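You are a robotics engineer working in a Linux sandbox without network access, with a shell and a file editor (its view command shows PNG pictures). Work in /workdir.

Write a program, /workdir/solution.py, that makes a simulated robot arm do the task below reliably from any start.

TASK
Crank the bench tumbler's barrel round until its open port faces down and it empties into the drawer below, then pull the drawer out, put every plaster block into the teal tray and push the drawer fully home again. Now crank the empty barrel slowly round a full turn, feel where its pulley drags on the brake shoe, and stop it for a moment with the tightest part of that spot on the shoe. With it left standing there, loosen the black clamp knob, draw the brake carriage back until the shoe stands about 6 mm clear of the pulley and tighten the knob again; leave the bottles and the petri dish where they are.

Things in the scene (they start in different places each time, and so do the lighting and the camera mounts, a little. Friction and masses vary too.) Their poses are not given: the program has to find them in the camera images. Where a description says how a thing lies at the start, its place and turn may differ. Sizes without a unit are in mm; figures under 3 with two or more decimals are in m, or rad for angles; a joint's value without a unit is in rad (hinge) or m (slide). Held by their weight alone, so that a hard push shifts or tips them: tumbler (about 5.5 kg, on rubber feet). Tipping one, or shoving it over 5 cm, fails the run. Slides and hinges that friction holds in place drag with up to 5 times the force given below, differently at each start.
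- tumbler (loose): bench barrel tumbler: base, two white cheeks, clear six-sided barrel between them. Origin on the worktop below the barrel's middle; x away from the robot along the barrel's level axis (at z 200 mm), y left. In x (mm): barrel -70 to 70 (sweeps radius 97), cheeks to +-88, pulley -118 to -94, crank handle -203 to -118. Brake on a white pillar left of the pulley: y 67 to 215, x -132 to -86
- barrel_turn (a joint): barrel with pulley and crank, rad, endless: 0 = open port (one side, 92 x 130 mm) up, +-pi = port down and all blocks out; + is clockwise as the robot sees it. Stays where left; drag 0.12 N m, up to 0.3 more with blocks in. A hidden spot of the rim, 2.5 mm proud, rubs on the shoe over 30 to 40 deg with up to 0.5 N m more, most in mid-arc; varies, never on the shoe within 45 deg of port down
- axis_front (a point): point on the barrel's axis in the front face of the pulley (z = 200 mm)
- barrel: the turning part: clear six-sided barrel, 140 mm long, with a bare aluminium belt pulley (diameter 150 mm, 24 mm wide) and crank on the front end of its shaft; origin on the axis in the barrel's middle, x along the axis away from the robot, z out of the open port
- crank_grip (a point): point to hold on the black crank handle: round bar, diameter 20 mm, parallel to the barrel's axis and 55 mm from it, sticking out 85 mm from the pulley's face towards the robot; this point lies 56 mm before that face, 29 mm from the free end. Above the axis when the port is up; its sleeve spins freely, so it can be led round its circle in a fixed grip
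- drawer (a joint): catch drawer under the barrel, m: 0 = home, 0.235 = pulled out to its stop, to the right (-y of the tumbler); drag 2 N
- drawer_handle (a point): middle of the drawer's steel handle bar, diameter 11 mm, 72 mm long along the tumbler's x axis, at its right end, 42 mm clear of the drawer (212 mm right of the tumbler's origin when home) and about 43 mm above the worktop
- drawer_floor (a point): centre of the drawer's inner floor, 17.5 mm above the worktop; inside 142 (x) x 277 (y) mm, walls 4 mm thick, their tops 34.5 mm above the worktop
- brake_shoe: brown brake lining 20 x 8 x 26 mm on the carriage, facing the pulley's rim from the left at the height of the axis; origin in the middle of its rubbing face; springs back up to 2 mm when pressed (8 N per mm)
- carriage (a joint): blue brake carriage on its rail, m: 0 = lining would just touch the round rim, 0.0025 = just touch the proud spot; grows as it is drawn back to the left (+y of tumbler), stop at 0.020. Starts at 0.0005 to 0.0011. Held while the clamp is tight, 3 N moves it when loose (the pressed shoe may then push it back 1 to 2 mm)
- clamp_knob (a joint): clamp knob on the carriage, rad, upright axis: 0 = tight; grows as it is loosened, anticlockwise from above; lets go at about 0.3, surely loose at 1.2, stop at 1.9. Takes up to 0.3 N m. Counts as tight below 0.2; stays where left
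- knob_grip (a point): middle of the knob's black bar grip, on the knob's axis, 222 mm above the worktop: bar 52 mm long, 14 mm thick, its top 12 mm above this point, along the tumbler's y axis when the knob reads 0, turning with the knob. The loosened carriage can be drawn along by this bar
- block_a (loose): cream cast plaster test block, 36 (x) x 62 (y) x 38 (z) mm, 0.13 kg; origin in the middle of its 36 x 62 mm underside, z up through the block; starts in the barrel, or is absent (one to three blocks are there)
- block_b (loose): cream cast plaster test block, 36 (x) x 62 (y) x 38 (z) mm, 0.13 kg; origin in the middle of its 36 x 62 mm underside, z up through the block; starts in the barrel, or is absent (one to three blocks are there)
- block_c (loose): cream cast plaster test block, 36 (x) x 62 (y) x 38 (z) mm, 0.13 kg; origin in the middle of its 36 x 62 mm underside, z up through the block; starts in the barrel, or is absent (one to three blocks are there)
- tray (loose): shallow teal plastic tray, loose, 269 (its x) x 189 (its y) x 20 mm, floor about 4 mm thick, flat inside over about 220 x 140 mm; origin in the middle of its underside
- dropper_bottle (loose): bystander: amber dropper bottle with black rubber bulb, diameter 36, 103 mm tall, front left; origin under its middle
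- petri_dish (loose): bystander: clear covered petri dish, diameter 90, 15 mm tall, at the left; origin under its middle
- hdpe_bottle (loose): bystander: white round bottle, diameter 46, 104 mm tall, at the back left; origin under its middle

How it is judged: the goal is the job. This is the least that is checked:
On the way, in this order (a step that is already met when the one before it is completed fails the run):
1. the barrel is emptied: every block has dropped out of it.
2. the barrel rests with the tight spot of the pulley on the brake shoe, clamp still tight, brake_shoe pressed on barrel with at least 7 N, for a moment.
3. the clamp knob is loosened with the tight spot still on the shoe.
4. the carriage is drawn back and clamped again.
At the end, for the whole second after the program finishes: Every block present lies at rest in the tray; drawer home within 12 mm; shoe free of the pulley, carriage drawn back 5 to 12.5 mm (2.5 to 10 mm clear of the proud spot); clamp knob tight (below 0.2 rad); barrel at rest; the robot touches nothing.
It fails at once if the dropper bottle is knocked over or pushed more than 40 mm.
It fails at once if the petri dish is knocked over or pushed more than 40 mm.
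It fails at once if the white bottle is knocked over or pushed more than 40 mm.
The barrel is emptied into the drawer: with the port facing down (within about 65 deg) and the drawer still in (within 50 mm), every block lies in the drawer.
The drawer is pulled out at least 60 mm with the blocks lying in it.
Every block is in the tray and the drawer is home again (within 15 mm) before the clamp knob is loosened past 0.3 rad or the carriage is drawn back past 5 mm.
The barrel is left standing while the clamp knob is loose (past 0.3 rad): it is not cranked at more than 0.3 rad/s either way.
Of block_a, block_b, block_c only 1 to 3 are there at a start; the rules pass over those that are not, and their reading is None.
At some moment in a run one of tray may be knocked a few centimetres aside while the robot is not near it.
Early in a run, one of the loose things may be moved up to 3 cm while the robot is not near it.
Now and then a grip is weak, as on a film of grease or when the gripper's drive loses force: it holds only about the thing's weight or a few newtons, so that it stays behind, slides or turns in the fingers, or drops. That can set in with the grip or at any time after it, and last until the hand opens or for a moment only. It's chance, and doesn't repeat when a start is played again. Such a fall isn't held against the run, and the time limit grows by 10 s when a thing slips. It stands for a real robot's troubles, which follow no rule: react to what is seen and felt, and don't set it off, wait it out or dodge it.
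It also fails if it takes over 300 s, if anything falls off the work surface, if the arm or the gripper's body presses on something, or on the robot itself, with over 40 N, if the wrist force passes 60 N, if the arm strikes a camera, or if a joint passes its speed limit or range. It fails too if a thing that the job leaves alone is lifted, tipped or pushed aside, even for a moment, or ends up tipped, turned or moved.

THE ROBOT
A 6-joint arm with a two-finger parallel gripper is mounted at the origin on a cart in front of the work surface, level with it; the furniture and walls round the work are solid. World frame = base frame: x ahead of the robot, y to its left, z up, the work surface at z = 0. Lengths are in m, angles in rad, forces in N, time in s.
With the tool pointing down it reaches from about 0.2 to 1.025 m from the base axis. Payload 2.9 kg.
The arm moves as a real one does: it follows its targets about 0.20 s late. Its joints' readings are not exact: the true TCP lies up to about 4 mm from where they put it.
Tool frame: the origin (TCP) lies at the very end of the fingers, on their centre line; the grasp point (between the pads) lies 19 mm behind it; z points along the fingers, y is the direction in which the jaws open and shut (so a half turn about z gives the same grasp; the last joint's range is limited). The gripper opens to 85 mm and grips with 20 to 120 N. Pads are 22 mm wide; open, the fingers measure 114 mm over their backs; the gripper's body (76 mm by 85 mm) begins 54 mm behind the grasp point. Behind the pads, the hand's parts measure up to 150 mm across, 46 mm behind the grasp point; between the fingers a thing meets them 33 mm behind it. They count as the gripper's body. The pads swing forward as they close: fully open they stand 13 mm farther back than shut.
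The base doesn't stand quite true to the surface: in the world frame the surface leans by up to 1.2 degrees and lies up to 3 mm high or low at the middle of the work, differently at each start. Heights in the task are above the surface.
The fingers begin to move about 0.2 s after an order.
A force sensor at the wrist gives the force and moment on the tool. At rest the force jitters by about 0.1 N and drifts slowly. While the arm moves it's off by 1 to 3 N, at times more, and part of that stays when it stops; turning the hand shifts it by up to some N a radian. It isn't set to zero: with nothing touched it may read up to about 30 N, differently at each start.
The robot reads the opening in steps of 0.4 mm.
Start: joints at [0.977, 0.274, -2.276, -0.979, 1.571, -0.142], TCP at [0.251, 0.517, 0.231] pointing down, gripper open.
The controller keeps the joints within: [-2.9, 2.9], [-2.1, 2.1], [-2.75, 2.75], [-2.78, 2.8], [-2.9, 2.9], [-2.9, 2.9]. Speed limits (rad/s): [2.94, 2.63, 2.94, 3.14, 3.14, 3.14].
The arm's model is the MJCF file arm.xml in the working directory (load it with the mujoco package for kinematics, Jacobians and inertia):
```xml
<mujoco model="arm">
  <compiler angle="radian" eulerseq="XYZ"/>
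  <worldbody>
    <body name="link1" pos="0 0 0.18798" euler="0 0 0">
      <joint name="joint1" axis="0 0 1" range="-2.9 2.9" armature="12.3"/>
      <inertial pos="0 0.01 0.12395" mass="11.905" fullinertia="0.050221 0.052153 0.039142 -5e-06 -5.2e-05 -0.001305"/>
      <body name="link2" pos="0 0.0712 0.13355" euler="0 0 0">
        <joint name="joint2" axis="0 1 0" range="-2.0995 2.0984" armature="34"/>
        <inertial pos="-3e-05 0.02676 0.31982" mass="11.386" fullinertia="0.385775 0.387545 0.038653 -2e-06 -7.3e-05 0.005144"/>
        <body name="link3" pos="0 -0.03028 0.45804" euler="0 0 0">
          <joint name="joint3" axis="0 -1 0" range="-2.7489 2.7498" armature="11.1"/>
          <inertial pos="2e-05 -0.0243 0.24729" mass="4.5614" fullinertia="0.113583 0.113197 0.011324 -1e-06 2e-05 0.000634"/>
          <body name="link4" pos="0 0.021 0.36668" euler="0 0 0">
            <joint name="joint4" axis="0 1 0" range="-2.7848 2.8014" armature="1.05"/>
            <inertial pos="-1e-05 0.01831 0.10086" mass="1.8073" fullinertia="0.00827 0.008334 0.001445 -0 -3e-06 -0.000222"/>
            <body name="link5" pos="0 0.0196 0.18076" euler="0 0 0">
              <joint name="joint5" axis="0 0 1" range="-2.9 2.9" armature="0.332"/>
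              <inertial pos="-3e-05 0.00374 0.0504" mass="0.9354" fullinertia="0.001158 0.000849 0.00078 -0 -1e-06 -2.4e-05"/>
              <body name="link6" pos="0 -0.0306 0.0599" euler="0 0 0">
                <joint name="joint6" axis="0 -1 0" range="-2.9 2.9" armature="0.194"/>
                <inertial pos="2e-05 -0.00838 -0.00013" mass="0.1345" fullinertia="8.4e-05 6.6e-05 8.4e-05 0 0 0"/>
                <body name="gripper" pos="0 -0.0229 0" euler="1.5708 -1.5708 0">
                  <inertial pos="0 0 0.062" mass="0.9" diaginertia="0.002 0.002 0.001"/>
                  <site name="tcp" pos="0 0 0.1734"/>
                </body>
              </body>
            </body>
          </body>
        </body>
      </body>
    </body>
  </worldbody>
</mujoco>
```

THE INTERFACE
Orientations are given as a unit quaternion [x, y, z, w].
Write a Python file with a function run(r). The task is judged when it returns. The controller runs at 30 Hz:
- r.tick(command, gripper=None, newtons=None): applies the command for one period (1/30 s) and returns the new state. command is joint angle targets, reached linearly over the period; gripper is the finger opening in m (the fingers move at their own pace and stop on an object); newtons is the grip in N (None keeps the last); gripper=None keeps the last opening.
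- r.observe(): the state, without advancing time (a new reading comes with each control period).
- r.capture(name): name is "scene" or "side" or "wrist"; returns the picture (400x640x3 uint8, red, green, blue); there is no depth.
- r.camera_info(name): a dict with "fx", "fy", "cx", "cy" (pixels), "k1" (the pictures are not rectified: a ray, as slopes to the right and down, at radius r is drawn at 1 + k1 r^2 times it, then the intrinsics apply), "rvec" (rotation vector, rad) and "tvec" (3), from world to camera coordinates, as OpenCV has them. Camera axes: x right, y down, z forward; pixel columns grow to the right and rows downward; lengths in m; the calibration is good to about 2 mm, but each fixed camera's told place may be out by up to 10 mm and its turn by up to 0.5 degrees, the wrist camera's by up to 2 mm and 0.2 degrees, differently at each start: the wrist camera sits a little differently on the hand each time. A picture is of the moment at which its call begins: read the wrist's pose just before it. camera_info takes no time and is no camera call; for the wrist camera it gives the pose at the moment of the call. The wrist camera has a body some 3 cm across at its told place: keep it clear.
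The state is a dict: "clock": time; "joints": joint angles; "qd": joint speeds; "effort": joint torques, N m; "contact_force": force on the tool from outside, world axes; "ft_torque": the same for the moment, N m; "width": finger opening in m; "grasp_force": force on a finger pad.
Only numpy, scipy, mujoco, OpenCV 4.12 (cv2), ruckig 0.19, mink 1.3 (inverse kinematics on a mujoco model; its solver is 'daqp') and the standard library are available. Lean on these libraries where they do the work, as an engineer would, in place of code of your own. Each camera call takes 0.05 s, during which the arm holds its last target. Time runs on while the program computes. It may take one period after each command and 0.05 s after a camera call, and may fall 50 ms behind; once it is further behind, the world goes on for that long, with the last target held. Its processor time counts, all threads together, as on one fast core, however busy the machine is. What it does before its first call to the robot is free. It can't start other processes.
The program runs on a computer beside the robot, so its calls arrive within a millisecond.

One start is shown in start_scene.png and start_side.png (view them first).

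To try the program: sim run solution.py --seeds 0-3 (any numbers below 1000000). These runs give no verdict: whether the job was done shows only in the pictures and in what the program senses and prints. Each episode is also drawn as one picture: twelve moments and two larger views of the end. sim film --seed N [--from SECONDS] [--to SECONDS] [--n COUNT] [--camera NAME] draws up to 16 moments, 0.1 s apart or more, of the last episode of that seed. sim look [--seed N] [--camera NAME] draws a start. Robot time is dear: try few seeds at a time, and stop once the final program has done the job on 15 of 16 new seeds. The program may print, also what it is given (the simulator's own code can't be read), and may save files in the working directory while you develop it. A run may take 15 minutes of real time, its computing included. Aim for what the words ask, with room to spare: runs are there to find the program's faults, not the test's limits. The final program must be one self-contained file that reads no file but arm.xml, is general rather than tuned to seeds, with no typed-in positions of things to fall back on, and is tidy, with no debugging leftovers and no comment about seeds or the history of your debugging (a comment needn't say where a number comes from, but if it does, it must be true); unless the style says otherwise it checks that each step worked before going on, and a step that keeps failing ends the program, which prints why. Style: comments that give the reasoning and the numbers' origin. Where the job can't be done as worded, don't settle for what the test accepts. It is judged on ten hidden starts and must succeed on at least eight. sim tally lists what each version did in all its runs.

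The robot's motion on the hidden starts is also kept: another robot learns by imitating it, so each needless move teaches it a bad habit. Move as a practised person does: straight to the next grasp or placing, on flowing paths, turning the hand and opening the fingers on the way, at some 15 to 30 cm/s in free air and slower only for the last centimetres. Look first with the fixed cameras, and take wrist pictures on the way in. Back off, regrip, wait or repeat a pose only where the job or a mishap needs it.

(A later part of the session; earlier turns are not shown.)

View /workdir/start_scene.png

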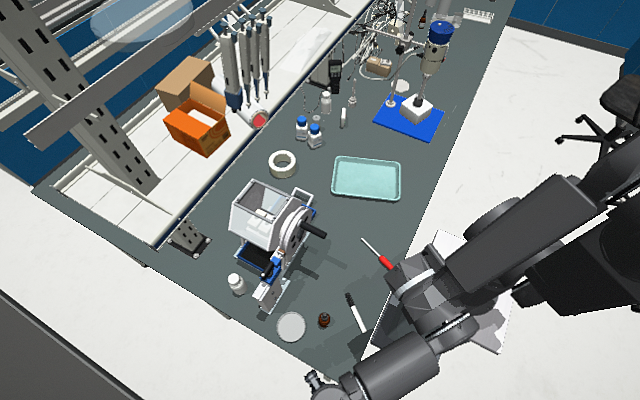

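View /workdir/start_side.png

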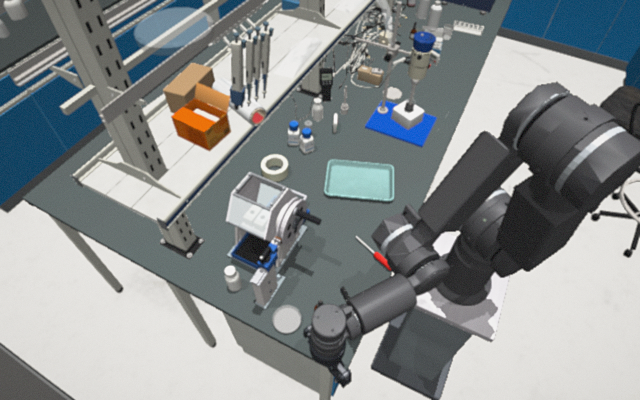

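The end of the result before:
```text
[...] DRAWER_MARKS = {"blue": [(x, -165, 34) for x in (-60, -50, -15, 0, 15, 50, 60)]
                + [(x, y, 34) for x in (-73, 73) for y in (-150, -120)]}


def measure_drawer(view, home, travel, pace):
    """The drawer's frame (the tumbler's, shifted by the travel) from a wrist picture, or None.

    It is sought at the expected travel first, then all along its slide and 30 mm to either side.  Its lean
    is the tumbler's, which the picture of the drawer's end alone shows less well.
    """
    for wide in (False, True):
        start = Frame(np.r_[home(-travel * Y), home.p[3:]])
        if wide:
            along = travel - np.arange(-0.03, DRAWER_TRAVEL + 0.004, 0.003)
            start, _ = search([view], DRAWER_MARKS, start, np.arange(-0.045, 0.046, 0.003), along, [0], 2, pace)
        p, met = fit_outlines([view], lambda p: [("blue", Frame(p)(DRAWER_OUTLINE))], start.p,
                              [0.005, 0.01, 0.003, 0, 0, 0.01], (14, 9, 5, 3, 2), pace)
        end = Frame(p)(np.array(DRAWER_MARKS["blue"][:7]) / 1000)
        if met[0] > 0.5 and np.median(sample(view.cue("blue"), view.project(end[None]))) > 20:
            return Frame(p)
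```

```bash
cd /workdir && cat src/p*.py > solution.py && wc -l solution.py && sed -n 330,900p solution.py
```

```bash
cd /workdir && sed -n 900,1350p solution.py
```

```bash
cd /workdir && sed -n 1350,1800p solution.py
```

```text
1775 solution.py
            return Frame(p)
    return None


KNOB_BAR = np.vstack([disc((0, y, z), 6.8, Z) for y in (-19.3, 19.3) for z in (-9, 12)])
KNOB_BOSS, KNOB_DOT = disc((0, 0, -12.5), 14, Z), disc((0, 18, 13), 3.8, Z)
RAIL_END = box((-121, -91), (195, 221.5), (170,))


def brake_model(p):
    """The brake from above; p is the tumbler's frame, then the carriage's travel and the knob's turn."""
    frame = Frame(p)
    dot, bar, boss = (frame(c @ turn(p[7] * Z).T + KNOB + p[6] * Y) for c in (KNOB_DOT, KNOB_BAR, KNOB_BOSS))
    return ([("bright", dot), ("dark", bar), ("dark", boss), ("bright", frame(RAIL_END))]
            + [("blue", frame(c)) for c in carriage_outlines(p[6])])


def measure_brake(view, guess, travel, knob, touched, pace):
    """The tumbler's frame, the carriage's travel and the knob's turn from a wrist picture, or None.

    Until the brake has been touched its travel and turn are known, and it is the frame that is sought.
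    Afterwards the frame is known closely, and they are read against it and the end of the rail.
    """
    if touched:
        tries = [np.r_[guess.p, t, k] for t in np.arange(0, 0.0201, 0.002) for k in np.arange(0, 1.95, 0.1)]
        spread, reaches = [0.001, 0.001, 0.001, 0, 0, 0.005, 0.01, 0.3], (6, 4, 3, 2)
    else:
        near = np.arange(-0.014, 0.0141, 0.002)
        tries = [np.r_[guess.p + [x, y, 0, 0, 0, 0], travel, knob] for x in near for y in near]
        spread, reaches = [0.005, 0.005, 0.004, 0, 0, 0.01, 0, 0.02], (8, 6, 4, 3, 2)
    # Start where the knob's white dot is ringed by its black bar; ratios of brightness hold in any shade.
    bar = np.array([(0, 18, 13), (0, 11, 12), (0, 24, 12), (-5.5, 18, 12), (5.5, 18, 12), (0, 0, 12), (0, -21, 12)])
    spots = np.array([Frame(p)(bar / 1000 @ turn(p[7] * Z).T + KNOB + p[6] * Y) for p in tries])
    shade = np.log(sample(cv2.GaussianBlur(view.cue("bright"), (0, 0), 1), view.project(spots)) + 10)
    pace()
    for i in np.argsort(2 * shade[:, 1:].mean(axis=1) - shade[:, 0])[:4]:
        p, met = fit_outlines([view], brake_model, tries[i], spread, reaches, pace)
        if met[0] > 0.6 and met[1] > 0.5:
            return Frame(p), p[6], p[7]
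    return None

# --------------------------------------------------------------------------------------- tray and blocks

TRAY_HALF = np.array([0.1345, 0.0945])
TRAY_FLAT = np.array([0.110, 0.070])
TRAY_FLOOR_Z, TRAY_RIM_Z = 0.004, 0.020
TRAY_RIM = np.vstack([disc((x * 111.5, y * 71.5, 19), 23, Z) for x, y in ((1, 1), (-1, 1), (-1, -1), (1, -1))])


def search_tray(views, around, reach, yaws, step, pace):
    """The frame, within `reach` of `around` and turned by one of the yaws, whose rectangle covers the most teal."""
    ticks = np.arange(-reach - 0.14, reach + 0.14, step)
    grid = np.dstack([*np.meshgrid(ticks, ticks), np.full((len(ticks),) * 2, TRAY_RIM_Z)])
    votes = [vote(view, "teal", 2) for view in views]
    options = []
    for yaw in yaws:
        frame = Frame(around.p + [0, 0, 0, 0, 0, yaw])
        plan = sum(sample(votes, view.project(frame(grid))) for view, votes in zip(views, votes))
        score = cv2.boxFilter(plan, -1, (2 * TRAY_HALF / step).round().astype(int), normalize=False,
                              borderType=cv2.BORDER_CONSTANT)
        score -= 30 * np.linalg.norm(grid[..., :2], axis=-1)  # of equals, the nearest
        best = np.unravel_index(score.argmax(), score.shape)
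        options.append((score[best], Frame(np.r_[frame(grid[best] * [1, 1, 0]), frame.p[3:]])))
        pace()
    return max(options, key=lambda option: option[0])[1]


def measure_tray(views, guess, pace, height=0.0, wide=True):
    """The tray's frame, or None; `height` is how far the guess's height may be out.

    Unless its whole outline is met close to the guess, a wide search covers a knock or a push by the drawer.
    """
    def fit(start):
        p, met = fit_outlines(views, lambda p: [("teal", Frame(p)(TRAY_RIM))], start.p,
                              [0.01, 0.01, height, 0, 0, 0.05], (20, 14, 9, 6, 4, 2), pace)
        inside = Frame(p)(np.linspace(0.92 * TRAY_RIM, 0.92 * np.roll(TRAY_RIM, 16, axis=0), 5))
        teal = np.concatenate([sample(vote(view, "teal", 1), view.project(inside)) for view in views])
        return met[0] * (np.sum(teal > 0) > max(20, 2 * np.sum(teal < 0))), Frame(p)

    fits = [fit(guess)]
    if wide and fits[0][0] < 0.85:
        fits.append(fit(search_tray(views, guess, 0.1, np.radians(np.arange(-48, 49, 6)), 0.004, pace)))
    met, tray = max(fits, key=lambda result: result[0])
    return tray if met > (0.5 if wide else 0.75) else None


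def locate_tray(views):
    """Search the bench in front of the robot in the fixed cameras' pictures."""
    rough = search_tray(views, Frame([0.5, 0, 0, 0, 0, 0]), 0.5, np.radians(np.arange(0, 180, 10)), 0.008, lambda: None)
    # Each camera has its own error of a centimetre or so, which a joint fit would not average.
    seen = [tray.p for tray in (measure_tray([view], rough, lambda: None) for view in views) if tray]
    if not seen:
        raise Failure("the fixed cameras do not show the tray")
    return Frame(np.mean(seen, axis=0))


def box_distance(points, low, high):
    """Signed distance of points from an upright box."""
    out = np.maximum(np.array(low) - points, points - np.array(high))
    return np.linalg.norm(np.maximum(out, 0), axis=-1) + np.minimum(out.max(axis=-1), 0)


class Block:
    """A plaster block's centre and orientation."""

    HALF = np.array([0.018, 0.031, 0.019])
    CORNERS = box((-18, 18), (-31, 31), (-19, 19))
    # Its rounded edges make its outline in the pictures that of a box 1 mm smaller, with 2 mm chamfers.
    SHAPE = (CORNERS - np.sign(CORNERS) * (0.0025 - 0.002 * np.eye(3)[:, None])).reshape(-1, 3)
    CORE = box((-14, 0, 14), (-27, -13, 0, 13, 27), (-15, 0, 15))  # no other block can reach in as far as this
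    DOT = disc((0, 0, 19), 8, Z)  # the dark dot on each 36 x 62 face

    def __init__(self, centre, R):
        self.centre, self.R = centre, R

    def __call__(self, points):
        return points @ self.R.T + self.centre

    @property
    def flat(self):
        return np.abs(self.R[2]).max() > 0.995

    def distance(self, points):
        return box_distance((points - self.centre) @ self.R, -self.HALF, self.HALF)

    def silhouette(self, view):
        mask = np.zeros(view.clear.shape, np.uint8)
        cv2.fillConvexPoly(mask, cv2.convexHull(view.project(self(self.SHAPE)).round().astype(np.int32)), 1)
        return (mask > 0) & (view.clear > 0)


def plaster_mask(view, sure):
    """The pixels that surely are a block's, or those that may be; its dot is included.

    Between the two lie both a block's shaded sides and the glare on the drawer's floor.
    """
    if sure not in view.masks:
        mask = (view.cue("plaster") > (115 if sure else 85)) | (view.clear == 0)
        mask = cv2.morphologyEx(mask.astype(np.uint8), cv2.MORPH_OPEN, np.ones((3, 3)))
        contours, family = cv2.findContours(mask, cv2.RETR_CCOMP, cv2.CHAIN_APPROX_SIMPLE)
        for i, contour in enumerate(contours):
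            if family[0, i, 3] >= 0 and max(cv2.boundingRect(contour)[2:]) < 55:
                cv2.fillPoly(mask, [contour], 1)
        view.masks[sure] = mask > 0
    return view.masks[sure] & (view.clear > 0)


def fit_block(views, guess, sliding, pace):
    """Fit a block to the pictures, freely or only sliding it about; returns it and a mark for the fit.

    The mark is the share of its outline that met an edge, plus a half for its dot, less what spills off the plaster.
    """
    def block(p):
        return Block(p[:3], turn(p[3:]) @ guess.R)

    parts = [("plaster", Block.SHAPE)]
    if abs(guess.R[2, 2]) > 0.5:
        parts.append(("dark", Block.DOT * [1, 1, np.sign(guess.R[2, 2])]))
    spread = [0.006, 0.006, 0, 0, 0, 0.2] if sliding else [0.006, 0.006, 0.006, 0.2, 0.2, 0.2]
    reaches = (9, 5, 3, 2) if sliding else (10, 8, 6, 4, 3, 2)
    p, met = fit_outlines(views, lambda p: [(cue, block(p)(corners)) for cue, corners in parts],
                          np.r_[guess.centre, 0, 0, 0], spread, reaches, pace)
    shapes = [block(p).silhouette(view) for view in views]
    spilt = sum(np.count_nonzero(shape & ~plaster_mask(view, False)) for shape, view in zip(shapes, views))
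    return block(p), met[0] + 0.5 * met[1:].sum() - 3 * spilt / max(sum(map(np.count_nonzero, shapes)), 1)


def fit_fallen_block(views, block, pace):
    """A block as found, or tipped if that fits clearly better: a fallen one may rest on a rim or a wall."""
    fits = [(block, fit_block(views, block, block.flat, pace)[1] + 0.1)]
    for tip in (0 * X, X, -X, Y, -Y):
        fits.append(fit_block(views, Block(block.centre + 0.008 * Z, turn(0.5 * tip) @ block.R), False, pace))
    return max(fits, key=lambda fit: fit[1])[0]


def loose_plaster(view, blocks):
    """The plaster that these blocks do not explain, less slivers round them and such thin things as the handle."""
    mask = plaster_mask(view, True)
    for block in blocks:
        mask = mask & ~block.silhouette(view)
    return cv2.morphologyEx(mask.astype(np.uint8), cv2.MORPH_OPEN, np.ones((15, 15))).astype(np.float32)


def block_guesses(views, places, found, flat, pace):
    """The likeliest distinct ways for more blocks to lie over these places (spots on the ground, n x 3)."""
    if flat:  # on each of its three faces
        lies = [(np.eye(3), 0), (turn(np.pi / 2 * Y), 0), (turn(np.pi / 2 * X), 0)]
        yaws = np.radians(np.arange(0, 180, 12))
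    else:  # on another block, or with an end or a side propped up
        lies = [(np.eye(3), 0.037), (turn(np.pi / 2 * Y), 0.037)]
        lies += [(turn(a * X), 0) for a in (0.3, 0.7, 1.1)] + [(turn(a * Y), 0) for a in (0.4, 0.8, 1.2)]
        yaws, places = np.radians(np.arange(0, 360, 20)), places[::2]
    stencil = np.array([c for c in itertools.product((-1, 0, 1), repeat=3) if np.count_nonzero(c) > 1])
    stencil = stencil * (Block.HALF - 0.001)  # its corners and the middles of its edges
    stencil = np.vstack([stencil, box((0,), (0,), (19,)), disc((0, 0, 19), 12.5, Z, 6)])  # its dot, and round it
    maps = []
    for view in views:
        loose, hidden = loose_plaster(view, found), view.clear == 0
        outside = cv2.distanceTransform((~plaster_mask(view, False) & ~hidden).astype(np.uint8), cv2.DIST_L2, 3)
        inside = cv2.distanceTransform((plaster_mask(view, True) | hidden).astype(np.uint8), cv2.DIST_L2, 3)
        # A corner gains by lying on the plaster's border, or on plaster not yet explained, and loses outside it.
        gain = np.exp(-((outside + inside) / 4) ** 2) * view.clear + 0.4 * loose - np.minimum(outside / 5, 3)
        maps.append((loose, gain.astype(np.float32), cv2.GaussianBlur(view.cue("bright"), (0, 0), 2) + 1))
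        pace()
    guesses = []
    for tipped, lift in lies:
        centres = places + (np.abs(tipped[2]) @ Block.HALF + lift) * Z
        fresh = sum(sample(m[0], view.project(centres[None]))[0] for view, m in zip(views, maps)) > 0.5
        for block in found:
            fresh &= block.distance(centres) > 0.012
        centres = centres[fresh]
        for yaw in yaws if len(centres) else []:
            R, score = turn(yaw * Z) @ tipped, 0
            for view, (_, gain, grey) in zip(views, maps):
                pixels = view.project(centres[:, None] + stencil @ R.T)
                dot = sample(grey, pixels[:, -7:])
                darker = 1 - dot[:, 0] / np.maximum(np.sort(dot[:, 1:])[:, 1], 1)
                score += sample(gain, pixels[:, :-7]).sum(axis=1) + 25 * np.clip(darker, 0, 0.25) * (R[2, 2] > 0.5)
            for _ in range(3):
                best = score.argmax()
                guesses.append((score[best], Block(centres[best], R)))
                score[np.linalg.norm(centres - centres[best], axis=1) < 0.025] = -np.inf
            pace()
    distinct = []
    for score, block in sorted(guesses, key=lambda guess: -guess[0]):
        if score > 0 and len(distinct) < 10 and all(
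                block.distance(other(Block.CORNERS)).max() > 0.008 for other in distinct):
            distinct.append(block)
    return distinct


Candidate = collections.namedtuple("Candidate", "block mark shape")


def clash(a, b):
    return min(a.distance(b(Block.CORE)).min(), b.distance(a(Block.CORE)).min()) < 0


def find_blocks(views, places, pace):
    """The blocks, at most three, that best explain the plaster over these places, and whether they do so fully.

    Blocks that touch share one outline, in which a wrong pose can also find edges; so they are chosen as a set.
    They are tried lying flat first, then leaning or stacked.
    """
    surely, maybe = (np.array([plaster_mask(view, sure)[::3, ::3] for view in views]) for sure in (True, False))

    def worth(group):
        """In units of a block's area in the pictures; a block must earn its place, and a flat one is likelier."""
        union = np.any([c.shape for c in group], axis=0)
        area = max(np.count_nonzero(pool[0].shape), 1)
        return ((np.count_nonzero(union & surely) - 2 * np.count_nonzero(union & ~maybe)) / area
                + sum(c.mark - 0.8 - 0.1 * (not c.block.flat) for c in group))

    def explained():
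        loose = sum(sample(loose_plaster(view, [c.block for c in chosen]), view.project(places[None] + 0.03 * Z)).sum()
                    for view in views)
        return loose < 3 and all(c.mark > 0.6 for c in chosen)

    pool, chosen, best, tried = [], (), 0, set()
    while not explained() and len(tried) < 6:
        sure = tuple(c.block for c in chosen if c.mark > 0.75)
        flat = (sure, True) not in tried  # with each block that is sure, the search for the others starts afresh
        if (sure, flat) in tried:
            break
        tried.add((sure, flat))
        for guess in block_guesses(views, places, sure, flat, pace):
            block, mark = fit_block(views, guess, flat, pace)
            if mark < 0.4:
                continue
            apart = [c for c in pool if not clash(c.block, block)]
            pairs = [(a, b) for a, b in itertools.combinations(apart, 2) if not clash(a.block, b.block)]
            pool.append(Candidate(block, mark, np.array([block.silhouette(view)[::3, ::3] for view in views])))
            group = max([(pool[-1], *others) for others in [(), *zip(apart), *pairs]], key=worth)
            if worth(group) > best:
                chosen, best = group, worth(group)
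            if explained():
                break
    return [c.block for c in chosen], explained()


# --------------------------------------------------------------------------------------------------- arm

FREE_SPEED, NEAR_SPEED = 0.27, 0.08
TURN_ARM = 0.2  # in timing a move, a radian of the wrist counts as this much travel
JOINT_SPEEDS = np.array([2.94, 2.63, 2.94, 3.14, 3.14, 3.14])
JOINT_RANGES = np.array([2.9, 2.1, 2.75, 2.78, 2.9, 2.9])
GRASP_DEPTH = 0.019  # from the grasp point to the fingertips


def pad_setback(opening):
    """How far the fingertips stand behind the TCP: they swing on an arc, 13 mm back when fully open."""
    return 0.013 * (max(opening, 0) / 0.085) ** 2.3


def hand_in_picture(opening):
    """Convex parts, in the tool's frame, that cover the hand in a wrist picture with some margin."""
    half, back = opening * 500, pad_setback(opening) * 1000
    parts = [box((-30, 20), (-45, 45), (-100, -80))]
    for s in (-1, 1):
        parts += [box((-13, 13), (s * (half - 2), s * (half + 9)), (-back - 40, 1 - back)),
                  box((-18, 18), (s * (half + 3), s * (half + 20)), (-back - 42, -back - 30)),
                  np.vstack([box((-19, 19), (s * (half + 2), s * (half + 28)), (-back - 42,)),
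                             box((-19, 19), (s * 5, s * 55), (-85,))])]
    return parts


def hand(heading, tilt=0.0):
    """A hand's orientation: pointing down with the camera towards `heading`, then tilted about the jaws' line."""
    return turn(heading * Z) @ turn(tilt * Y) @ np.diag([1.0, -1.0, -1.0])


class Ramp:
    """A jerk-limited run over a distance, from rest to rest."""

    def __init__(self, distance, speed, acceleration=0.9, jerk=5.0):
        order = ruckig.InputParameter(1)
        order.target_position = [distance]
        order.max_velocity, order.max_acceleration, order.max_jerk = [speed], [acceleration], [jerk]
        self.path = ruckig.Trajectory(1)
        ruckig.Ruckig(1).calculate(order, self.path)
        self.duration = self.path.duration

    def __call__(self, t):
        return self.path.at_time(np.clip(t, 0, self.duration))[0][0]


class FrictionLead:
    """Adds to each joint's target the servo error that it takes to overcome the joint's friction.

    Left alone, a joint that reverses sticks until some 10 mrad of error have built up.  The TCP then strays
    by millimetres, which on the rigid crank is over 60 N.  The servo's integral term takes the friction
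    over at times but stands still at others (in contact, in fast moves), so it is read from the efforts.
    The servo's figures come from its efforts in steps too small to move the joints, the friction from slow moves.
    """

    STIFFNESS = np.array([4533, 8605, 3875, 1679, 575, 406])  # N m / rad
    DAMPING = np.array([421, 652, 213, 51, 11.7, 7.3])  # N m s / rad
    FRICTION = np.array([16, 49, 18, 6.3, 2.3, 1.85])  # N m; 70 % more at 1 rad/s
    INTEGRAL_TIME, FILTER_TIME = 0.25, 0.0805  # s; targets pass a delay and two such filters
    STEP, DELAY_STEPS = DT / 6, 7

    def __init__(self, state):
        self.clock = state["clock"]
        rest = np.array([state["joints"], np.zeros(6)])  # a target, and the part of it that is lead
        self.delayed = [rest] * self.DELAY_STEPS
        self.first = self.second = rest
        self.integral, self.error, self.sense = np.zeros((3, 6))
        self.integrating = 1.0

    def lead(self, step):
        self.sense = np.clip(self.sense + step / 1e-4, -1, 1)  # 0.2 mrad of travel make a reversal
        under_way = self.STEP * sum(self.delayed)[1] + self.FILTER_TIME * (self.first + self.second)[1]
        needed = self.FRICTION * (self.sense + 0.7 * step / DT) - self.integral
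        return needed / self.STIFFNESS - self.integrating * under_way / self.INTEGRAL_TIME

    def follow(self, target, lead, state, gravity):
        """Run the servo's model up to this state, which followed on `target`."""
        elapsed, self.clock = state["clock"] - self.clock, state["clock"]
        last, new = self.delayed[-1], np.array([target, lead])
        share = 1 - np.exp(-self.STEP / self.FILTER_TIME)
        for k in range(1 - round(elapsed / self.STEP), 1):  # the last target is held until the final period
            self.delayed.append(new + (last - new) * min(-k / 6, 1))
            first = self.first + share * ((self.delayed.pop(0) + self.delayed[0]) / 2 - self.first)
            self.first, self.second = first, self.second + share * ((first + self.first) / 2 - self.second)
        error = self.second[0] - state["joints"]
        slip = (self.first - self.second)[0] / self.FILTER_TIME - state["qd"]
        integral = state["effort"] - gravity - self.STIFFNESS * error - self.DAMPING * slip
        # Compare its growth with what the error would give; while the error is small the last finding stands.
        due = (error + self.error) / 2 * elapsed / self.INTEGRAL_TIME
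        grown = (integral - self.integral) / self.STIFFNESS
        doubt = 6e-4 ** 2
        self.integrating = np.clip((due @ grown + doubt * self.integrating) / (due @ due + doubt), 0, 1)
        self.integral, self.error = integral, error


class Arm:
    """Moves the arm by legs that add up, so that a leg begun before the last has ended rounds the corner.

    A posture is the TCP's position, the pitch of the last long link, joint 5, and joint 1 less joint 6
    (the heading, when the hand points down).  Unlike a hand's orientation these stay regular where joint 5
    passes zero, so the wrist can swing over to its other side while the TCP keeps to its path.
    """

    def __init__(self, robot):
        self.robot = robot
        self.model = mujoco.MjModel.from_xml_path("arm.xml")
        self.data = mujoco.MjData(self.model)
        self.ik = mink.Configuration(self.model)
        self.task = mink.FrameTask("tcp", "site", position_cost=1.0, orientation_cost=0.3)
        self.state = robot.observe()
        self.q = np.array(self.state["joints"])
        self.base = self.posture(self.q)  # where the finished legs have led
        self.legs = []
        self.now = 0.0
        self.friction = FrictionLead(self.state)
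        self.opening, self.newtons = None, None
        self.camera_error = 0.0  # how far the wrist camera's told place is out along the jaws' line
        self.shutter_lag = 0.008  # half its exposure time, which varies; both are measured during the job
        self.bias = np.array(self.state["contact_force"])
        self.forces = [self.bias]
        self.ticked = time.process_time()

    # Kinematics

    def forward(self, q):
        self.data.qpos[:] = q
        mujoco.mj_kinematics(self.model, self.data)
        return self.data.site_xpos[0].copy(), self.data.site_xmat[0].reshape(3, 3).copy()

    def posture(self, q):
        return np.r_[self.forward(q)[0], q[1] - q[2] + q[3], q[4], q[0] - q[5]]

    def joints(self, posture, q):
        """Newton's method on joints 1 to 3, from q; the wrist's joints follow from the posture."""
        q, J = q.copy(), np.zeros((3, 6))
        for _ in range(30):
            q[3:] = posture[3] - q[1] + q[2], posture[4], q[0] - posture[5]
            miss = posture[:3] - self.forward(q)[0]
            if np.linalg.norm(miss) < 1e-6:
                return q
            mujoco.mj_comPos(self.model, self.data)
            mujoco.mj_jacSite(self.model, self.data, J, None, 0)
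            step = np.linalg.solve(np.c_[J[:, 0], J[:, 1] - J[:, 3], J[:, 2] + J[:, 3]], miss)
            q[:3] += step / max(1, np.abs(step).max() / 0.4)
        raise Failure(f"{np.round(posture[:3], 3)} is out of reach")

    def solve(self, position, R, flipped=False, q=None):
        """The posture for a hand's pose; flipped, the last long link comes from beyond the hand."""
        if q is None:
            bearing = np.arctan2(position[1], position[0])
            side = -1 if flipped else 1
            heading = bearing + wrap(np.arctan2(side * R[1, 0], side * R[0, 0]) - bearing + 0.14) - 0.14
            q = self.joints(np.r_[position, 4.1 if flipped else np.pi / 2, side * np.pi / 2, heading],
                            np.array([bearing, 0.4, -1.8, 0, 0, 0]))
        self.ik.update(q)
        self.task.set_target(mink.SE3.from_rotation_and_translation(mink.SO3.from_matrix(R), np.asarray(position)))
        for _ in range(20):
            self.ik.integrate_inplace(mink.solve_ik(self.ik, [self.task], 1.0, "daqp", 1e-8, limits=[]), 1.0)
            if np.linalg.norm(self.task.compute_error(self.ik)) < 1e-5:
                return self.posture(self.ik.q)
        raise Failure(f"{np.round(position, 3)} is out of reach")

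    # Sensing

    @property
    def tcp(self):
        return self.forward(self.state["joints"])[0]

    @property
    def width(self):
        return self.state["width"]

    @property
    def force(self):
        return self.state["contact_force"] - self.bias

    def tare(self):
        self.bias = np.mean(self.forces[-4:], axis=0)

    def look(self, camera="wrist"):
        info = self.robot.camera_info(camera)
        view = View(self.robot.capture(camera), info)
        self.ticked = time.process_time()
        if camera == "wrist":
            # The picture shows the scene from where the hand was in the middle of the exposure.
            q, qd = self.state["joints"], self.state["qd"]
            now, R_now = self.forward(q)
            view.hand = tcp, R = self.forward(q - self.shutter_lag * qd)
            view.velocity = (self.forward(q + 0.001 * qd)[0] - now) / 0.001
            mount_R, mount_t = view.R @ R_now, view.t + view.R @ (now + self.camera_error * R_now[:, 1])
            view.R, view.t = mount_R @ R.T, mount_t - mount_R @ R.T @ tcp
            for part in hand_in_picture(self.width):
                cv2.fillConvexPoly(view.clear, cv2.convexHull(view.project(part @ R.T + tcp).astype(np.int32)), 0)
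        return view

    # Moving

    @property
    def goal(self):
        return self.base + sum(leg[2] for leg in self.legs)

    @property
    def time_left(self):
        return max([start + ramp.duration - self.now for start, ramp, *_ in self.legs], default=0)

    def move(self, posture, speed=FREE_SPEED, overlap=0.0, bow=(0, 0, 0)):
        """Queue a leg to start `overlap` seconds before the last ends.

        With a bow it is half an ellipse whose middle lies that far off the straight line.
        """
        change = posture - self.goal
        travel, turning = np.linalg.norm(change[:3]), TURN_ARM * np.abs(change[3:]).max()
        if np.any(bow):  # such a leg is fastest in its middle or at its ends
            length = max(np.pi / 2 * travel, np.pi * np.linalg.norm(bow), 1.25 * turning)
        else:
            length = max(travel, turning, 1e-6)
        ramp = Ramp(length, speed)
        start = self.now + max(self.time_left - min(overlap, ramp.duration), 0)
        self.legs.append((start, ramp, change, np.r_[bow, 0, 0, 0], length))

    def shift(self, by, speed=FREE_SPEED, overlap=0.0):
        """Queue a straight leg that keeps the hand's orientation."""
        q = self.joints(self.goal, self.q)
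        position, R = self.forward(q)
        self.move(self.solve(position + by, R, q=q), speed, overlap)

    def jaws(self, opening, newtons=None):
        self.opening, self.newtons = opening, newtons

    def tick(self, rate=1.0):
        self.now += rate * DT
        posture = self.base.copy()
        for leg in list(self.legs):
            start, ramp, change, bow, length = leg
            s = ramp(self.now - start) / length
            posture += (1 - np.cos(np.pi * s)) / 2 * change + np.sin(np.pi * s) * bow if np.any(bow) else s * change
            if self.now >= start + ramp.duration:
                self.base = self.base + change
                self.legs = [other for other in self.legs if other is not leg]
        q = self.joints(posture, self.q)
        if np.any(np.abs(q) > JOINT_RANGES - 0.01):
            raise Failure(f"the path at {np.round(posture[:3], 3)} leaves a joint's range")
        step = q - self.q
        self.q = self.q + step / max(1, np.max(np.abs(step) / (0.8 * JOINT_SPEEDS * DT)))
        lead = self.friction.lead(step)
        self.state = self.robot.tick(self.q + lead, self.opening, self.newtons)
        self.data.qpos[:], self.data.qvel[:] = self.state["joints"], self.state["qd"]
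        mujoco.mj_forward(self.model, self.data)
        self.friction.follow(self.q + lead, lead, self.state, self.data.qfrc_bias)
        self.forces = self.forces[-9:] + [np.array(self.state["contact_force"])]
        self.ticked = time.process_time()

    def pace(self):
        """Called between pieces of computing, to keep the arm moving meanwhile."""
        if time.process_time() - self.ticked > 0.015:
            self.tick()

    def run(self, until=0.0):
        """Follow the queued legs until only `until` seconds of them are left."""
        while self.time_left > until:
            self.tick()

    def wait(self, seconds):
        for _ in range(round(seconds / DT)):
            self.tick()

    def halt(self):
        """Slow to a stop on the path and drop the rest of it."""
        for rate in np.linspace(0.85, 0.1, 6):
            self.tick(rate)
        self.stop()

    def stop(self):
        """Drop the rest of the path at once, which the arm's own lag makes gentle enough at working speeds."""
        self.base, self.legs = self.posture(self.q), []

    def run_guarded(self, limit, linger):
        """Follow the queued legs to rest, unless the fingers meet something; returns whether they did not.

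        The targets run 0.2 s ahead of the arm, so on contact they jump back to just behind where it is.
        """
        for _ in range(round((self.time_left + linger) / DT)):
            self.tick()
            R = self.forward(self.state["joints"])[1]
            if -self.force @ R[:, 2] > limit:
                self.base, self.legs = self.posture(self.state["joints"]) - np.r_[0.002 * R[:, 2], 0, 0, 0], []
                return False
        return True

    def give(self, *directions):
        """Yield for one period to the force along these directions; returns the shift.
```

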